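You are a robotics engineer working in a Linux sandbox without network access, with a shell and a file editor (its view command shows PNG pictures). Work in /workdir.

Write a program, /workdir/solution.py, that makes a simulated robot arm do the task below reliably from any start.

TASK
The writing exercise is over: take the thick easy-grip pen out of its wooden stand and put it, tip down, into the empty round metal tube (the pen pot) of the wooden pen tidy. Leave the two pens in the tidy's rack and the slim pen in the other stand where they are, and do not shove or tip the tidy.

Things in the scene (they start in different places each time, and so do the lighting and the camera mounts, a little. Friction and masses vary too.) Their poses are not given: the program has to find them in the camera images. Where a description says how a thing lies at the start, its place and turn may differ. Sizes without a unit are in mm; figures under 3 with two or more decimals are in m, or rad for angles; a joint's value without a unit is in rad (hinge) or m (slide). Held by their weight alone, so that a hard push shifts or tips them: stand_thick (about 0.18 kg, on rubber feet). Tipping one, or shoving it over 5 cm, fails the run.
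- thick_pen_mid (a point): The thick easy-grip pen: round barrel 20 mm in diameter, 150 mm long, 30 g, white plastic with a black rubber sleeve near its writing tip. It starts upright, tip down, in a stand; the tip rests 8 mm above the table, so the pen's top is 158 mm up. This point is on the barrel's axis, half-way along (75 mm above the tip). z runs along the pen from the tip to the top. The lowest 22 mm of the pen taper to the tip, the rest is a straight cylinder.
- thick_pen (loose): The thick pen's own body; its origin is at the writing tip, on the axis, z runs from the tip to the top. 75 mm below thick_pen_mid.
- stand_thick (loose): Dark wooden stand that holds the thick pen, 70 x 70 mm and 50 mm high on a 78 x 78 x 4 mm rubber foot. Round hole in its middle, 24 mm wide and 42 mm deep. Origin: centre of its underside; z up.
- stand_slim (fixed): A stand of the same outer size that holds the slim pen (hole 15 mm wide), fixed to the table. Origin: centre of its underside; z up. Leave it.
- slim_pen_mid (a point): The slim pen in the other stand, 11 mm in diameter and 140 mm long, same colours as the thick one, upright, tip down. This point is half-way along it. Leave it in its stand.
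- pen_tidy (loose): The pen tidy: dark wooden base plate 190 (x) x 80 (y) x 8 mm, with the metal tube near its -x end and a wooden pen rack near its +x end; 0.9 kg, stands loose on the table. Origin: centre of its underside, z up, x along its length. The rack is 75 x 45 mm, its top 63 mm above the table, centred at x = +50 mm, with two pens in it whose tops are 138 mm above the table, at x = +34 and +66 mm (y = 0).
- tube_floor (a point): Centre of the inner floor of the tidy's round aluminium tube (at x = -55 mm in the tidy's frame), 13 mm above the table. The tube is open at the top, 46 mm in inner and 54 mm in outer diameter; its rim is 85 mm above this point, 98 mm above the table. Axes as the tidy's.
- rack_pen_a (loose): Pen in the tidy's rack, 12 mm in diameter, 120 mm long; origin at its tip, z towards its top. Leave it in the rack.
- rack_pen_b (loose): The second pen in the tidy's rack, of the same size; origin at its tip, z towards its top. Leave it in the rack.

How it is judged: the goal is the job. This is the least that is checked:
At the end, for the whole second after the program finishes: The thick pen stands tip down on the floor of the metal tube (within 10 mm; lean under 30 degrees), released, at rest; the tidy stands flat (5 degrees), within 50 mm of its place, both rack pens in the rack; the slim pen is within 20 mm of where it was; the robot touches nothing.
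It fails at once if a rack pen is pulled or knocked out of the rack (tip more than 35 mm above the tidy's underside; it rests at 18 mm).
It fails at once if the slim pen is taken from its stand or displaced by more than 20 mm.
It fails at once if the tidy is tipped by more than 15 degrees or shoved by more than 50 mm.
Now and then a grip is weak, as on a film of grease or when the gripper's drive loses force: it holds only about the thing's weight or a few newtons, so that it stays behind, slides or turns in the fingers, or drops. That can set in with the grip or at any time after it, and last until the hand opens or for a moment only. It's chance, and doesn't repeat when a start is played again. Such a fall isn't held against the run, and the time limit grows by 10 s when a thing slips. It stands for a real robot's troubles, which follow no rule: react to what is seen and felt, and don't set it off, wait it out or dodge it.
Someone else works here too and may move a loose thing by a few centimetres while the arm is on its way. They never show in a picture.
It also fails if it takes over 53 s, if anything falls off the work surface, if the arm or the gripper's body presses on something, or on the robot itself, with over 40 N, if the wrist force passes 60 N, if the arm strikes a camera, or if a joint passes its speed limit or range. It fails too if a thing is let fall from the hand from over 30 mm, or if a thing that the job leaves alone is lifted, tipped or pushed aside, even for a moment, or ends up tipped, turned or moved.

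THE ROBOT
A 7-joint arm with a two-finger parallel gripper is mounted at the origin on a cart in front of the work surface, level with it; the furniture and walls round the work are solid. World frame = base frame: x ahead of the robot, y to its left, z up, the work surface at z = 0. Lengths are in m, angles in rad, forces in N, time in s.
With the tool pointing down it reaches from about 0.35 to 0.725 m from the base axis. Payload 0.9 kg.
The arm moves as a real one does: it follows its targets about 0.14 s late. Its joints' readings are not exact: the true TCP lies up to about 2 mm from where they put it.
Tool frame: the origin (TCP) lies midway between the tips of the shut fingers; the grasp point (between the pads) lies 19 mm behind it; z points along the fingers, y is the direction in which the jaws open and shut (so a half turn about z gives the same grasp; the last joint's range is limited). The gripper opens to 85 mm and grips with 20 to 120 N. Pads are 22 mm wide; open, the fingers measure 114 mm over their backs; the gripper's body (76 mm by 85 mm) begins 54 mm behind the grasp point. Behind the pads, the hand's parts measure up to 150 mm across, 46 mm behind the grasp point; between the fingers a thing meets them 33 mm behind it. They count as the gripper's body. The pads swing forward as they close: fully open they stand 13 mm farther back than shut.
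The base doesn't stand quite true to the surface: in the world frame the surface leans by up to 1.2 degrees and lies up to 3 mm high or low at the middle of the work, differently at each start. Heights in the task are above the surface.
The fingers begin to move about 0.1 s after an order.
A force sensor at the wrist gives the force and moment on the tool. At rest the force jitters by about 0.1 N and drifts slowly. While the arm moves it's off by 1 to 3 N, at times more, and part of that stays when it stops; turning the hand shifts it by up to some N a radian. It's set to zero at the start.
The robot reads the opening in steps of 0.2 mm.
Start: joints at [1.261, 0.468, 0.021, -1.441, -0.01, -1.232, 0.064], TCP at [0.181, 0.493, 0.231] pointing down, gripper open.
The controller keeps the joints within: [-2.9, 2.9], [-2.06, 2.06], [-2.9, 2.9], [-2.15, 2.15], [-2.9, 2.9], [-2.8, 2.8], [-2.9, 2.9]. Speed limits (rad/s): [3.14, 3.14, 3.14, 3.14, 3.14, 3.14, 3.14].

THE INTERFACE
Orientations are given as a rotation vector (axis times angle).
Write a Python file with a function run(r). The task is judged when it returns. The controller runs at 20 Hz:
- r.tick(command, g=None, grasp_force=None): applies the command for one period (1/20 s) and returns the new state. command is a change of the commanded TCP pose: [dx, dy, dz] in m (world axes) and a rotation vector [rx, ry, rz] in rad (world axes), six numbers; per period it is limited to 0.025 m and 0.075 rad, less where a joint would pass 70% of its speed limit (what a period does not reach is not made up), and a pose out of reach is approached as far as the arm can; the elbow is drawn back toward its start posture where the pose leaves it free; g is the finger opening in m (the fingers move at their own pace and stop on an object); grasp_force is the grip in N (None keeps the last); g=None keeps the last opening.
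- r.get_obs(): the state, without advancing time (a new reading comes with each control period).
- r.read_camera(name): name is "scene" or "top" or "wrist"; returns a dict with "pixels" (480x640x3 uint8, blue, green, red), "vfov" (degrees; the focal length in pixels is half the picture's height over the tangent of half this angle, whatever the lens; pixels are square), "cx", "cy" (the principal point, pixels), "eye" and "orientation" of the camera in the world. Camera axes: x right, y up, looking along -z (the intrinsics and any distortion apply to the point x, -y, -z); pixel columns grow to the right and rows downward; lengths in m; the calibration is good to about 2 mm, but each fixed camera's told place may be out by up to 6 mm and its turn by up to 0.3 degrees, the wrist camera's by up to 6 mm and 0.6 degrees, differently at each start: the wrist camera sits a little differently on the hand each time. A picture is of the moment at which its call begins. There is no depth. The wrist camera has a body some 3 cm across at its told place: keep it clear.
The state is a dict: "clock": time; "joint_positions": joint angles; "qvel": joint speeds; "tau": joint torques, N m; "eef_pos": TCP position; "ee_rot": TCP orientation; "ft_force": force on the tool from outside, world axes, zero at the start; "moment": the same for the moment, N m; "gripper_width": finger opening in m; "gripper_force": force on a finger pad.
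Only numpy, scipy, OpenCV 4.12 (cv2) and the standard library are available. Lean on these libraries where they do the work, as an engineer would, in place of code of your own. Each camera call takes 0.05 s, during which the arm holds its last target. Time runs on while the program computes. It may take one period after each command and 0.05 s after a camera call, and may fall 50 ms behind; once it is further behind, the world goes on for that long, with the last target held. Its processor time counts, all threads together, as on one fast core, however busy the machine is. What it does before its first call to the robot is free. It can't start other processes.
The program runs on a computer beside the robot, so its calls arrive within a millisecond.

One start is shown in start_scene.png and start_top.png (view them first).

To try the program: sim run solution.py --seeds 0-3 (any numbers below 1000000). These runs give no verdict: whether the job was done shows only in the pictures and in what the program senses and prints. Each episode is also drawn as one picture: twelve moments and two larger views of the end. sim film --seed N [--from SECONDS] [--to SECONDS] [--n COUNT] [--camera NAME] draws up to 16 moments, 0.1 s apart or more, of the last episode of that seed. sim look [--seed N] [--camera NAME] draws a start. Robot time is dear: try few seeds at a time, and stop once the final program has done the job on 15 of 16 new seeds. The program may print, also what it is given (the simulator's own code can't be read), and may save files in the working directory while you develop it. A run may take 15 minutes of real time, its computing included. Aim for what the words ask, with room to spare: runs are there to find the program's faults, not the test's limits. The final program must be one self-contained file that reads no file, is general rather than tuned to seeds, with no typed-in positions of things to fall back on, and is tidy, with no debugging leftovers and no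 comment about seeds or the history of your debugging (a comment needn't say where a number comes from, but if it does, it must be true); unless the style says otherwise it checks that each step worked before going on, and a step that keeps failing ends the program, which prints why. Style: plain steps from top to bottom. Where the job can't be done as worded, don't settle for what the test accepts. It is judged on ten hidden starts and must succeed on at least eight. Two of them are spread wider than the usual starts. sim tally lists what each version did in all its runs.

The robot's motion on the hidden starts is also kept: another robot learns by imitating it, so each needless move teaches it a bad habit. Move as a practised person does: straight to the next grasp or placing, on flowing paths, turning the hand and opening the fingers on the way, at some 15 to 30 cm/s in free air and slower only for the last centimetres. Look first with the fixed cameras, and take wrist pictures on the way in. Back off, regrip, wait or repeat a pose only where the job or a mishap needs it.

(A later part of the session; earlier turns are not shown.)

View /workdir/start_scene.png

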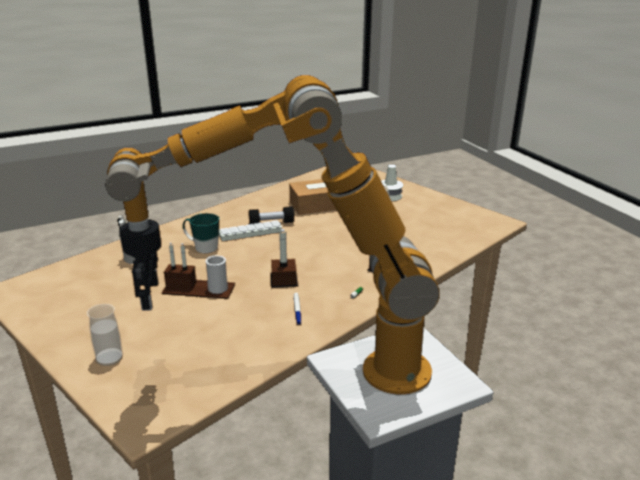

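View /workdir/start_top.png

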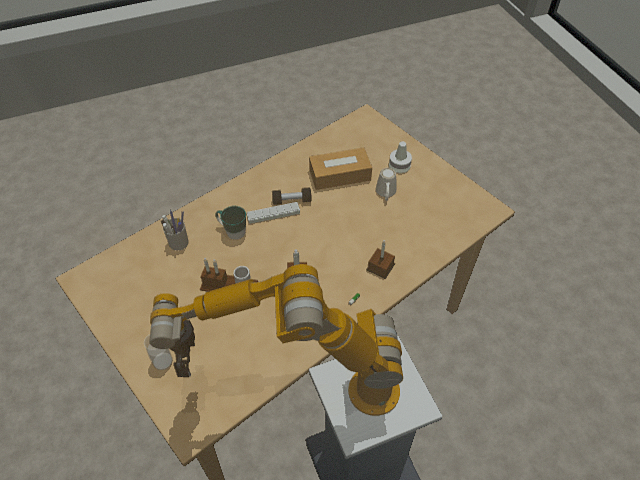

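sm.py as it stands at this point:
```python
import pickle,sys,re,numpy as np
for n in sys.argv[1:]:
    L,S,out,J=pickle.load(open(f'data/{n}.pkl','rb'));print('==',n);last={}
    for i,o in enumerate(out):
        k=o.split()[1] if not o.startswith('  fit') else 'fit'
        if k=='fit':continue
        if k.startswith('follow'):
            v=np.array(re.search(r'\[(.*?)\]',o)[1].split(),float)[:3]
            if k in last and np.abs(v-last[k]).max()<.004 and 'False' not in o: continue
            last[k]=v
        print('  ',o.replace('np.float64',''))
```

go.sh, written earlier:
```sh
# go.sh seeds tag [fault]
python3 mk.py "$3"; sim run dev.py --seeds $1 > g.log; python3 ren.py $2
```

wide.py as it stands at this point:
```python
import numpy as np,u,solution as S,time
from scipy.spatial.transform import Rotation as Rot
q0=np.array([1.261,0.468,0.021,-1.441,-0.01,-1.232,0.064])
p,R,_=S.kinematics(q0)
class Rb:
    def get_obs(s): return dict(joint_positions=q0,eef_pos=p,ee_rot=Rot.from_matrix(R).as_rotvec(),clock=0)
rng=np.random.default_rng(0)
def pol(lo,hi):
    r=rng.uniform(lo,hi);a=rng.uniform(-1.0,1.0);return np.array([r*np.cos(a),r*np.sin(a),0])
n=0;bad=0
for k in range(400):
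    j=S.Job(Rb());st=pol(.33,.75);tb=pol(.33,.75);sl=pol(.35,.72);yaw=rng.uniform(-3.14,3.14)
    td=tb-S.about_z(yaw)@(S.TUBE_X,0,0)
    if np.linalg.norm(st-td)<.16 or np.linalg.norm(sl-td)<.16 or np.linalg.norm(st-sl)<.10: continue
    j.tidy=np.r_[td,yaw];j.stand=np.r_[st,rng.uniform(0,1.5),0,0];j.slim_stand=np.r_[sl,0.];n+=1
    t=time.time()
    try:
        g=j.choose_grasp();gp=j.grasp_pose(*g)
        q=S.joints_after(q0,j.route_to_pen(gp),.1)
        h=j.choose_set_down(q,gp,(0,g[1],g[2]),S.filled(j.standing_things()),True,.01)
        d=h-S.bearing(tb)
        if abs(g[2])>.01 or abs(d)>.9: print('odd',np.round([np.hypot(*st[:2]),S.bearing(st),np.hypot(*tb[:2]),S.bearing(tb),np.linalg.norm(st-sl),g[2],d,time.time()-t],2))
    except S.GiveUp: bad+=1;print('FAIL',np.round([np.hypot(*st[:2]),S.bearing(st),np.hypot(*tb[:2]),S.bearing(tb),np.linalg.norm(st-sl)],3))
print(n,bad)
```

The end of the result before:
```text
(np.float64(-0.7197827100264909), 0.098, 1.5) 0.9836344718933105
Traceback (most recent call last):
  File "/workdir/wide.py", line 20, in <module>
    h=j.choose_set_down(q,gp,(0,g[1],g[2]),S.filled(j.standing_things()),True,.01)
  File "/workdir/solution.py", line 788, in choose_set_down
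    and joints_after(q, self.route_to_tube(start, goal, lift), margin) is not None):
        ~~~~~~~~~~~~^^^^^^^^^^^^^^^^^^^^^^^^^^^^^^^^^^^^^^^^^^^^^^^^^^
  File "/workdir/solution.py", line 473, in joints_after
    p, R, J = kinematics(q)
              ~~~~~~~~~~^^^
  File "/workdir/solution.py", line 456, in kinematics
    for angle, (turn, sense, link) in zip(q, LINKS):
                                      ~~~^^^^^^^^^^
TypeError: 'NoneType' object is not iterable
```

```bash
cd /workdir && sed -i 's/j.route_to_pen(gp),.1)/j.route_to_pen(gp),.03)/' wide.py && python3 wide.py | grep -v odd; bash go.sh 29 D '0.9+u*0.8' | grep -v drawn; python3 sm.py D29; grep picture g.log
```

```text
FAIL [ 0.335 -0.612  0.74   0.151  0.152]
275 1
seed 29: ran (26.09 s, 4.34 s of it while the program computed) {'wrist_N': 26.66, 'joint_speed': 0.46}  The pen slipped. The pen is in the tube. end 23.89
1 run

== D29
   0.50 find_things None [ 0.589 -0.094  0.     1.606] [0.364 0.294 0.    0.    0.    0.   ] [ 0.419 -0.206  0.     0.524] [ 2.943 -0.773  2.201]
   0.50 choose_grasp ((0.6803036049383453), 0.127, (0.0))
   1.30 follow_pen True [ 0.375  0.29  -0.017  0.252  0.023 -0.045]
   1.70 follow_pen True [ 0.369  0.291 -0.017  0.261 -0.002 -0.009]
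   1.90 follow_pen True [ 0.367  0.294 -0.013  0.267 -0.007  0.028]
   2.70 move arrived [0.364 0.295 0.106 0.68  0.019] [0.233 0.02  2.735]
   3.10 close_on_pen True [-0.     0.127  0.   ] [ 0.004 -0.009 -0.035] 0.019006000000000002 [0.017 0.607 0.09 ]
   3.30 follow_grip None [-0.     0.127  0.   ]
   4.45 INJECT [0.41  0.201 0.281]
   4.90 move lost [0.477 0.065 0.281 0.197 0.054] [-18.84   34.918   1.412]
   4.90 carry_to_tube False
   5.40 follow_tidy False [ 0.591 -0.148  0.013]
   5.40 leaning -0.05 [-0.346  0.093  0.934]
   5.40 leaning -1.72 [-0.298 -0.08   0.951]
   5.74 lying 2.8602993488311768 [0.382 0.17  0.005 2.374 0.   ]
   5.89 follow_tidy False [ 0.591 -0.148  0.013]
   5.89 leaning -0.05 [-0.346  0.093  0.934]
   5.89 leaning -1.71 [-0.298 -0.08   0.951]
   6.34 lying 2.856116771697998 [0.382 0.17  0.005 2.374 0.   ]
   6.34 follow_pen True [0.381 0.171 0.005 2.458 0.   ]
   6.42 find_pen False
   7.10 choose_grasp ((-0.6838211879140195), 0.098, 1.5)
   8.45 follow_pen True [0.385 0.175 0.005 2.458 0.   ]
   10.50 move touched [ 0.367  0.189 -0.004 -0.684  0.071] [ 0.032 -0.046 -0.59 ]
   10.95 close_on_pen True [-0.012  0.099  1.5  ] [0.001 0.    0.014] 0.018343 [-1.375 -0.358 -0.898]
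   11.40 follow_grip None [-0.012  0.099  1.5  ]
   13.50 follow_tidy True [ 0.6   -0.153  0.018]
   14.05 follow_tidy True [ 0.596 -0.151  0.022]
   14.25 follow_tidy True [ 0.595 -0.148  0.017]
   14.50 follow_tidy True [ 0.596 -0.146  0.008]
   14.70 follow_tidy True [ 0.597 -0.149  0.015]
   14.90 follow_tidy True [ 0.597 -0.152  0.021]
   17.20 move arrived [ 0.597 -0.137  0.13  -1.555 -1.413] [0.166 0.279 2.149]
   17.20 carry_to_tube True
   18.50 move arrived [ 0.598 -0.186  0.205 -1.555 -1.413] [ 0.343  0.308 -1.081]
   18.65 follow_tidy False [ 0.597 -0.152  0.021]
   18.65 leaning 0.05 [-0.253  0.253  0.934]
   18.65 leaning -1.01 [-0.298 -0.08   0.951]
   19.33 lying 0.43383365869522095 [0.79  0.158 0.009 2.513 0.   ]
   19.48 follow_tidy False [ 0.597 -0.152  0.021]
   19.48 leaning 0.05 [-0.253  0.253  0.934]
   19.48 leaning -1.01 [-0.309  0.     0.951]
   20.24 lying 0.40649309754371643 [0.778 0.17  0.009 5.725 0.   ]
   20.39 follow_tidy False [ 0.597 -0.152  0.021]
   20.39 leaning 0.05 [-0.253  0.253  0.934]
   20.39 leaning -1.0 [-0.298 -0.08   0.951]
   21.09 lying 0.39291784167289734 [0.778 0.17  0.009 5.725 0.   ]
   23.74 move arrived [0.519 0.025 0.3   0.048 0.   ] [ 0.851 -0.769  1.148]
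   23.89 follow_tidy True [ 0.6   -0.15   0.015]
   23.89 leaning 0.68 [-0.111  0.111  0.988]
   23.89 find_pen True
seed 29 drawn, picture: /workdir/pics/film_61_29.png
```

View /workdir/pics/film_61_29.png

```bash
cd /workdir && sim tally | tail -5
```

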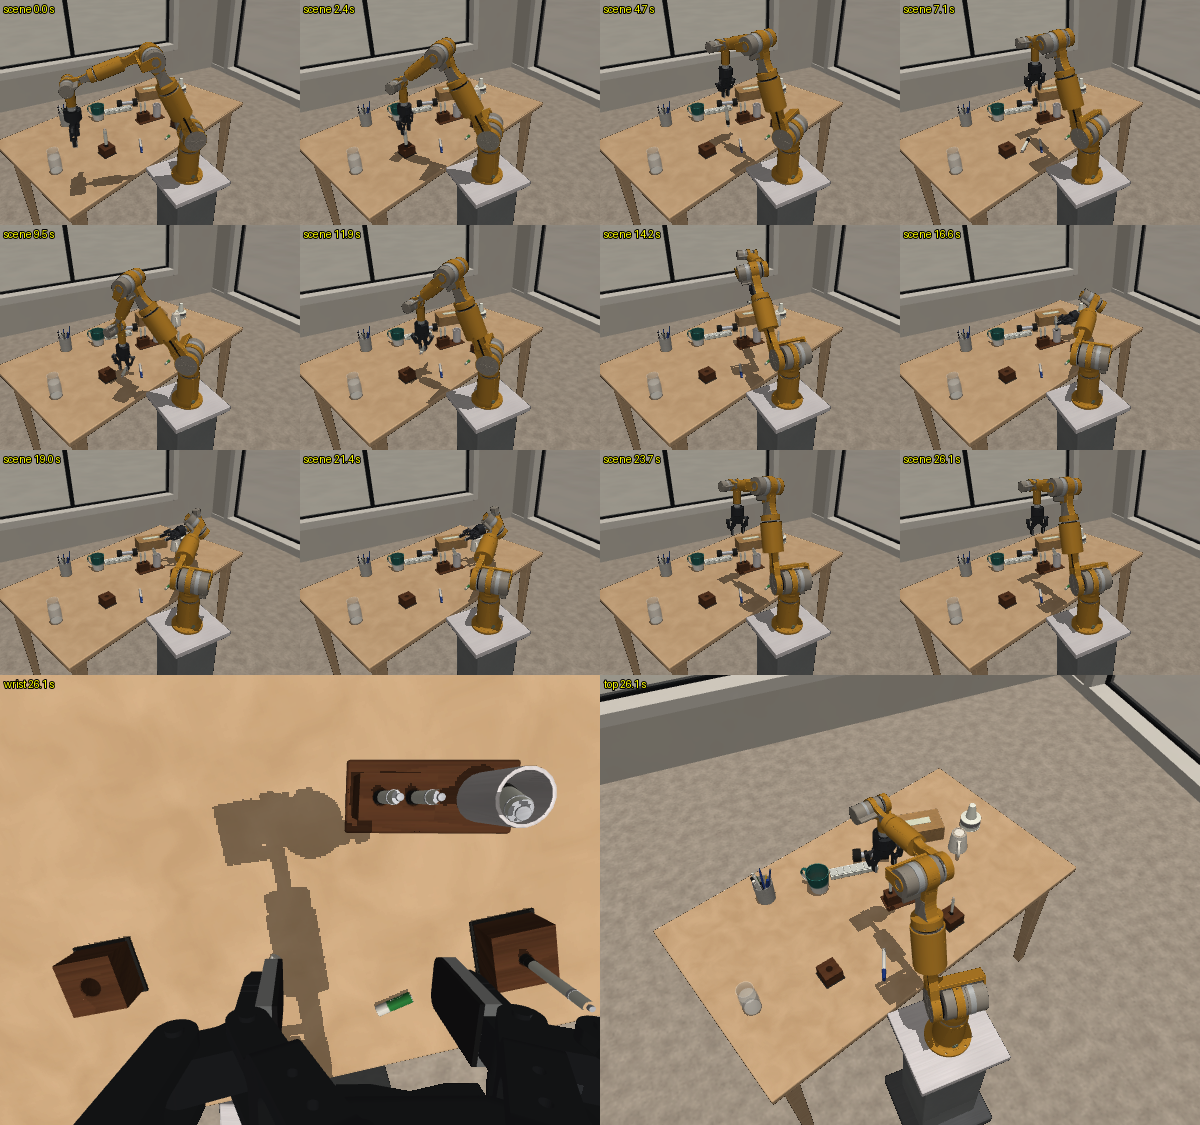

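```text
version 15, dev.py: 1 runs, on seeds 14; peak wrist force 6 N, highest fall 0 mm, largest shift of a thing to be left alone 0 mm
version 16, dev.py: 1 runs, on seeds 28; peak wrist force 8 N, highest fall 0 mm, largest shift of a thing to be left alone 0 mm
version 17, dev.py: 1 runs, on seeds 29; peak wrist force 4 N, highest fall 122 mm, largest shift of a thing to be left alone 2 mm
version 18, dev.py: 1 runs, on seeds 29; peak wrist force 27 N, highest fall 146 mm, largest shift of a thing to be left alone 2 mm
The program as it stands hasn't run.
```

```bash
cd /workdir && sim run solution.py --seeds 100-103 2>&1 | grep -v '^$' | tail -30
```

```text
seed 100: ran (11.36 s, 0.56 s of it while the program computed)
  peaks (forces smoothed over 0.04 s; joint_speed as a share of its limit): {'wrist_N': 12.92, 'joint_speed': 0.23}
  printed:
    The pen is in the tube.
seed 101: ran (10.6 s, 0.55 s of it while the program computed)
  peaks (forces smoothed over 0.04 s; joint_speed as a share of its limit): {'wrist_N': 10.11, 'joint_speed': 0.25}
  printed:
    The pen is in the tube.
seed 102: ran (14.11 s, 0.41 s of it while the program computed)
  peaks (forces smoothed over 0.04 s; joint_speed as a share of its limit): {'wrist_N': 6.87, 'joint_speed': 0.24}
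  printed:
    The pen is in the tube.
seed 103: ran (10.59 s, 0.39 s of it while the program computed)
  peaks (forces smoothed over 0.04 s; joint_speed as a share of its limit): {'wrist_N': 12.34, 'joint_speed': 0.24}
  printed:
    The pen is in the tube.
seed 100 drawn, picture: /workdir/pics/film_65_100.png
seed 101 drawn, picture: /workdir/pics/film_65_101.png
seed 102 drawn, picture: /workdir/pics/film_65_102.png
seed 103 drawn, picture: /workdir/pics/film_65_103.png
4 run
```

```bash
cd /workdir && cat > ends.py <<'E'
import sys,glob,cv2,numpy as np
T=[]
for s in sys.argv[1:]:
    im=cv2.imread(sorted(glob.glob(f'pics/film_*_{s}.png'))[-1]);a=im[675:1125].copy()
    cv2.putText(a,s,(10,60),0,1.2,(0,0,255),2);T.append(cv2.resize(a,None,fx=.75,fy=.75,interpolation=cv2.INTER_AREA))
cv2.imwrite('m.png',np.vstack([np.hstack(T[k:k+2]) for k in range(0,len(T),2)]))
E
python3 ends.py 100 101 102 103
```

View /workdir/m.png

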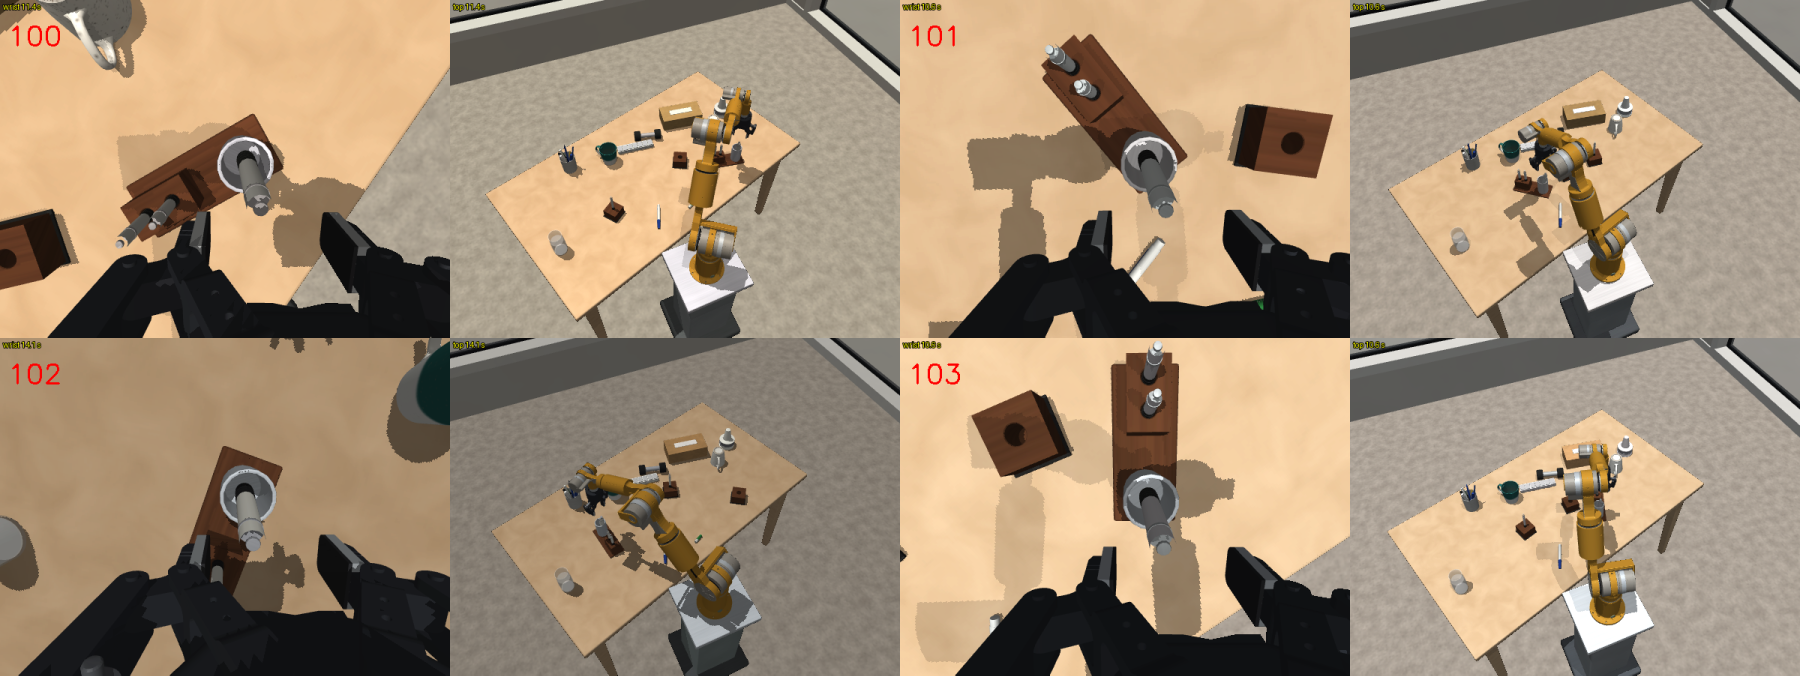

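```bash
cd /workdir && sim run solution.py --seeds 104-109 2>&1 | grep -v '^$' | grep -v drawn | tail -40; python3 ends.py 104 105 106 107 108 109
```

View /workdir/m.png

```text
seed 104: ran (11.27 s, 0.47 s of it while the program computed)
  peaks (forces smoothed over 0.04 s; joint_speed as a share of its limit): {'wrist_N': 12.11, 'joint_speed': 0.24}
  printed:
    The pen is in the tube.
seed 105: ran (12.02 s, 0.57 s of it while the program computed)
  peaks (forces smoothed over 0.04 s; joint_speed as a share of its limit): {'wrist_N': 12.56, 'joint_speed': 0.24}
  printed:
    The pen is in the tube.
seed 106: ran (10.52 s, 0.33 s of it while the program computed)
  peaks (forces smoothed over 0.04 s; joint_speed as a share of its limit): {'wrist_N': 13.9, 'joint_speed': 0.26}
  printed:
    The pen is in the tube.
seed 107: ran (10.74 s, 0.39 s of it while the program computed)
  peaks (forces smoothed over 0.04 s; joint_speed as a share of its limit): {'wrist_N': 9.13, 'joint_speed': 0.28}
  printed:
    The pen is in the tube.
seed 108: ran (10.8 s, 0.35 s of it while the program computed)
  peaks (forces smoothed over 0.04 s; joint_speed as a share of its limit): {'wrist_N': 3.2, 'joint_speed': 0.27}
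  printed:
    The pen is in the tube.
seed 109: ran (10.62 s, 0.32 s of it while the program computed)
  peaks (forces smoothed over 0.04 s; joint_speed as a share of its limit): {'wrist_N': 13.67, 'joint_speed': 0.26}
  printed:
    The pen is in the tube.
6 run
```

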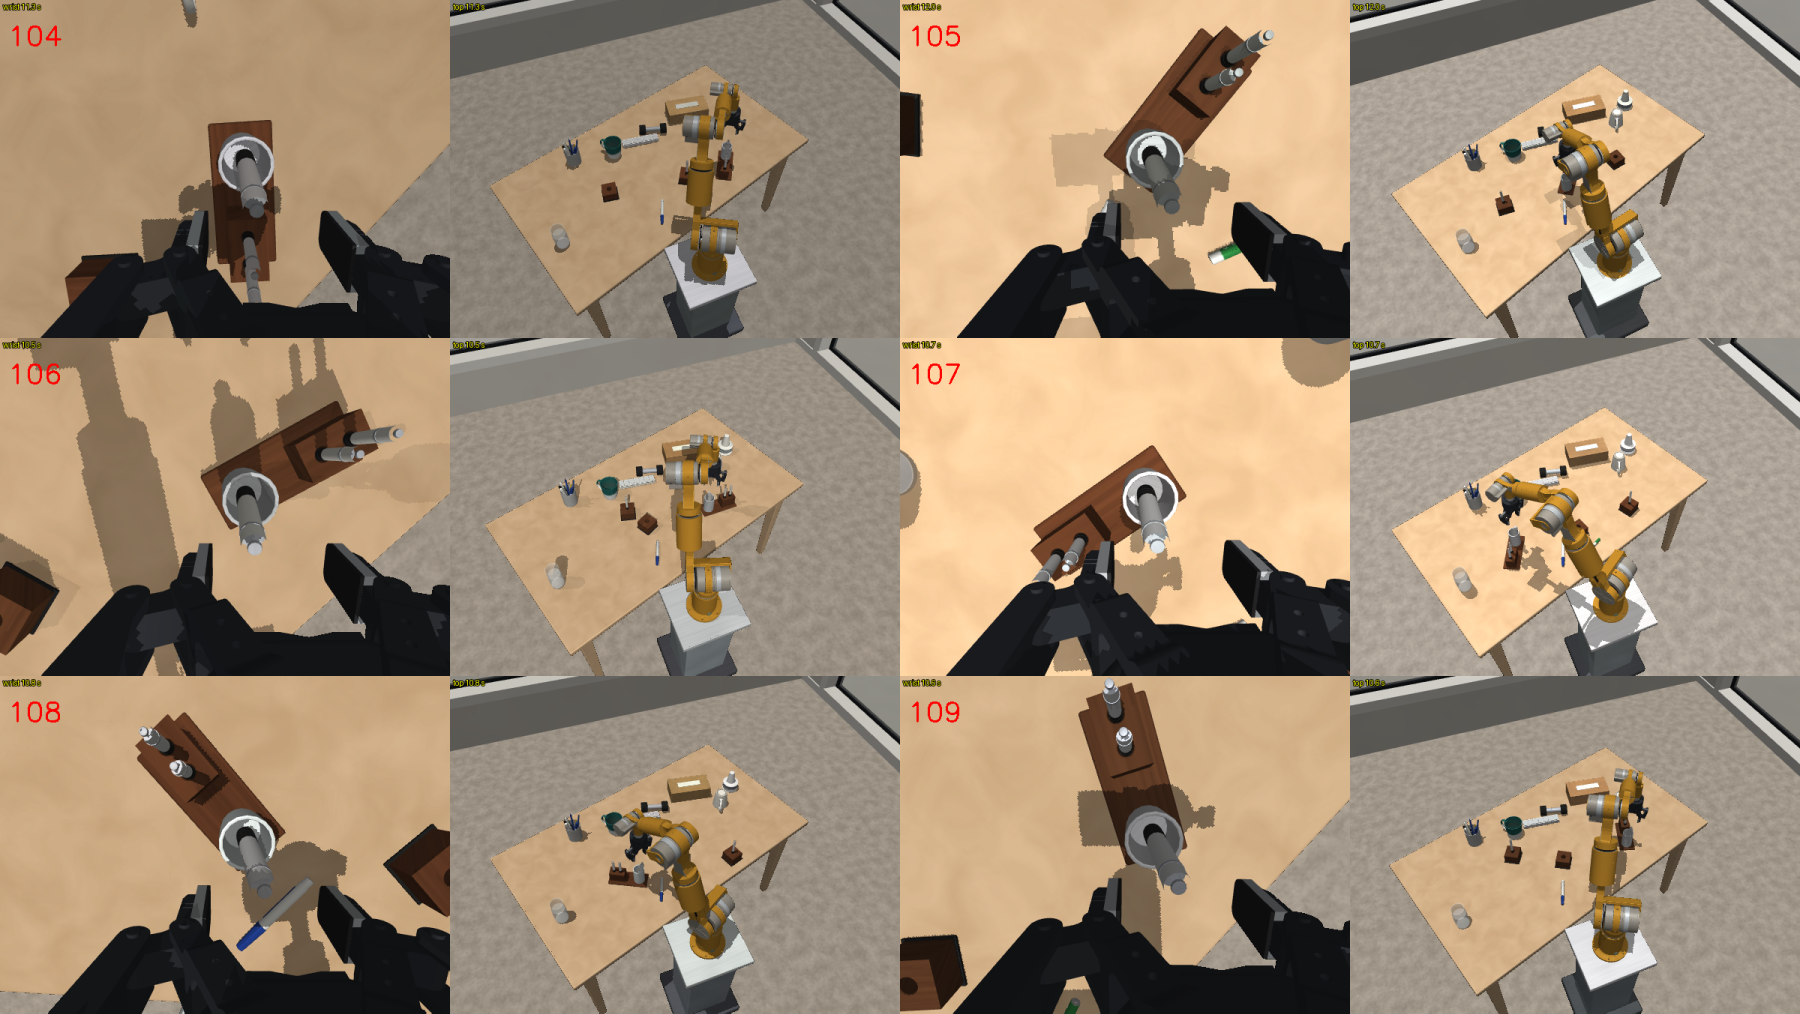

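```bash
cd /workdir && sim run solution.py --seeds 110-115 2>&1 | grep -v '^$' | grep -v drawn | tail -40; python3 ends.py 110 111 112 113 114 115; sim tally | tail -3
```

View /workdir/m.png

```text
seed 110: ran (11.07 s, 0.42 s of it while the program computed)
  peaks (forces smoothed over 0.04 s; joint_speed as a share of its limit): {'wrist_N': 11.45, 'joint_speed': 0.25}
  printed:
    The pen is in the tube.
seed 111: ran (10.54 s, 0.44 s of it while the program computed)
  peaks (forces smoothed over 0.04 s; joint_speed as a share of its limit): {'wrist_N': 14.89, 'joint_speed': 0.28}
  printed:
    The pen is in the tube.
seed 112: ran (10.47 s, 0.33 s of it while the program computed)
  peaks (forces smoothed over 0.04 s; joint_speed as a share of its limit): {'wrist_N': 14.24, 'joint_speed': 0.25}
  printed:
    The pen is in the tube.
seed 113: ran (13.56 s, 0.61 s of it while the program computed)
  peaks (forces smoothed over 0.04 s; joint_speed as a share of its limit): {'wrist_N': 6.94, 'joint_speed': 0.24}
  printed:
    The pen is in the tube.
seed 114: ran (12.38 s, 0.38 s of it while the program computed)
  peaks (forces smoothed over 0.04 s; joint_speed as a share of its limit): {'wrist_N': 5.24, 'joint_speed': 0.24}
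  printed:
    The pen is in the tube.
seed 115: ran (12.47 s, 0.17 s of it while the program computed)
  peaks (forces smoothed over 0.04 s; joint_speed as a share of its limit): {'wrist_N': 7.71, 'joint_speed': 0.25}
  printed:
    The pen is in the tube.
6 run
version 17, dev.py: 1 runs, on seeds 29; peak wrist force 4 N, highest fall 122 mm, largest shift of a thing to be left alone 2 mm
version 18, dev.py: 1 runs, on seeds 29; peak wrist force 27 N, highest fall 146 mm, largest shift of a thing to be left alone 2 mm
version 19, solution.py as it stands: 16 runs, on seeds 100-115; peak wrist force 15 N, highest fall 0 mm, largest shift of a thing to be left alone 2 mm
```

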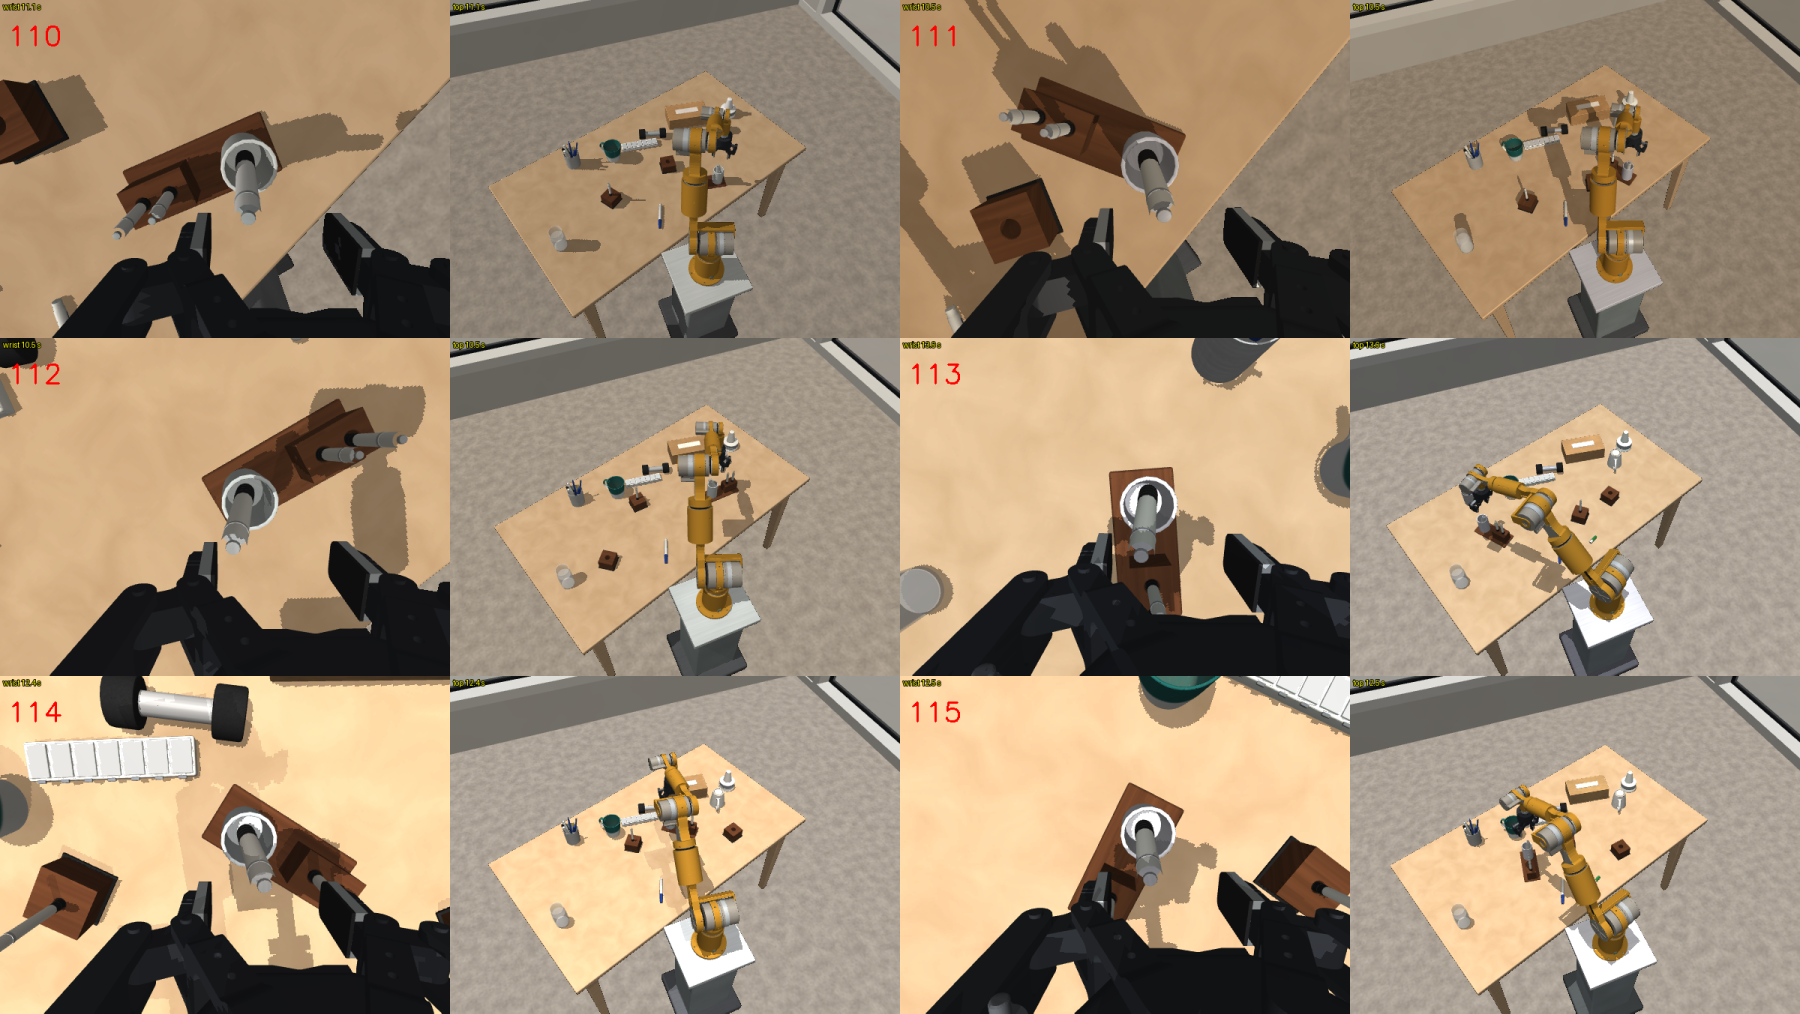

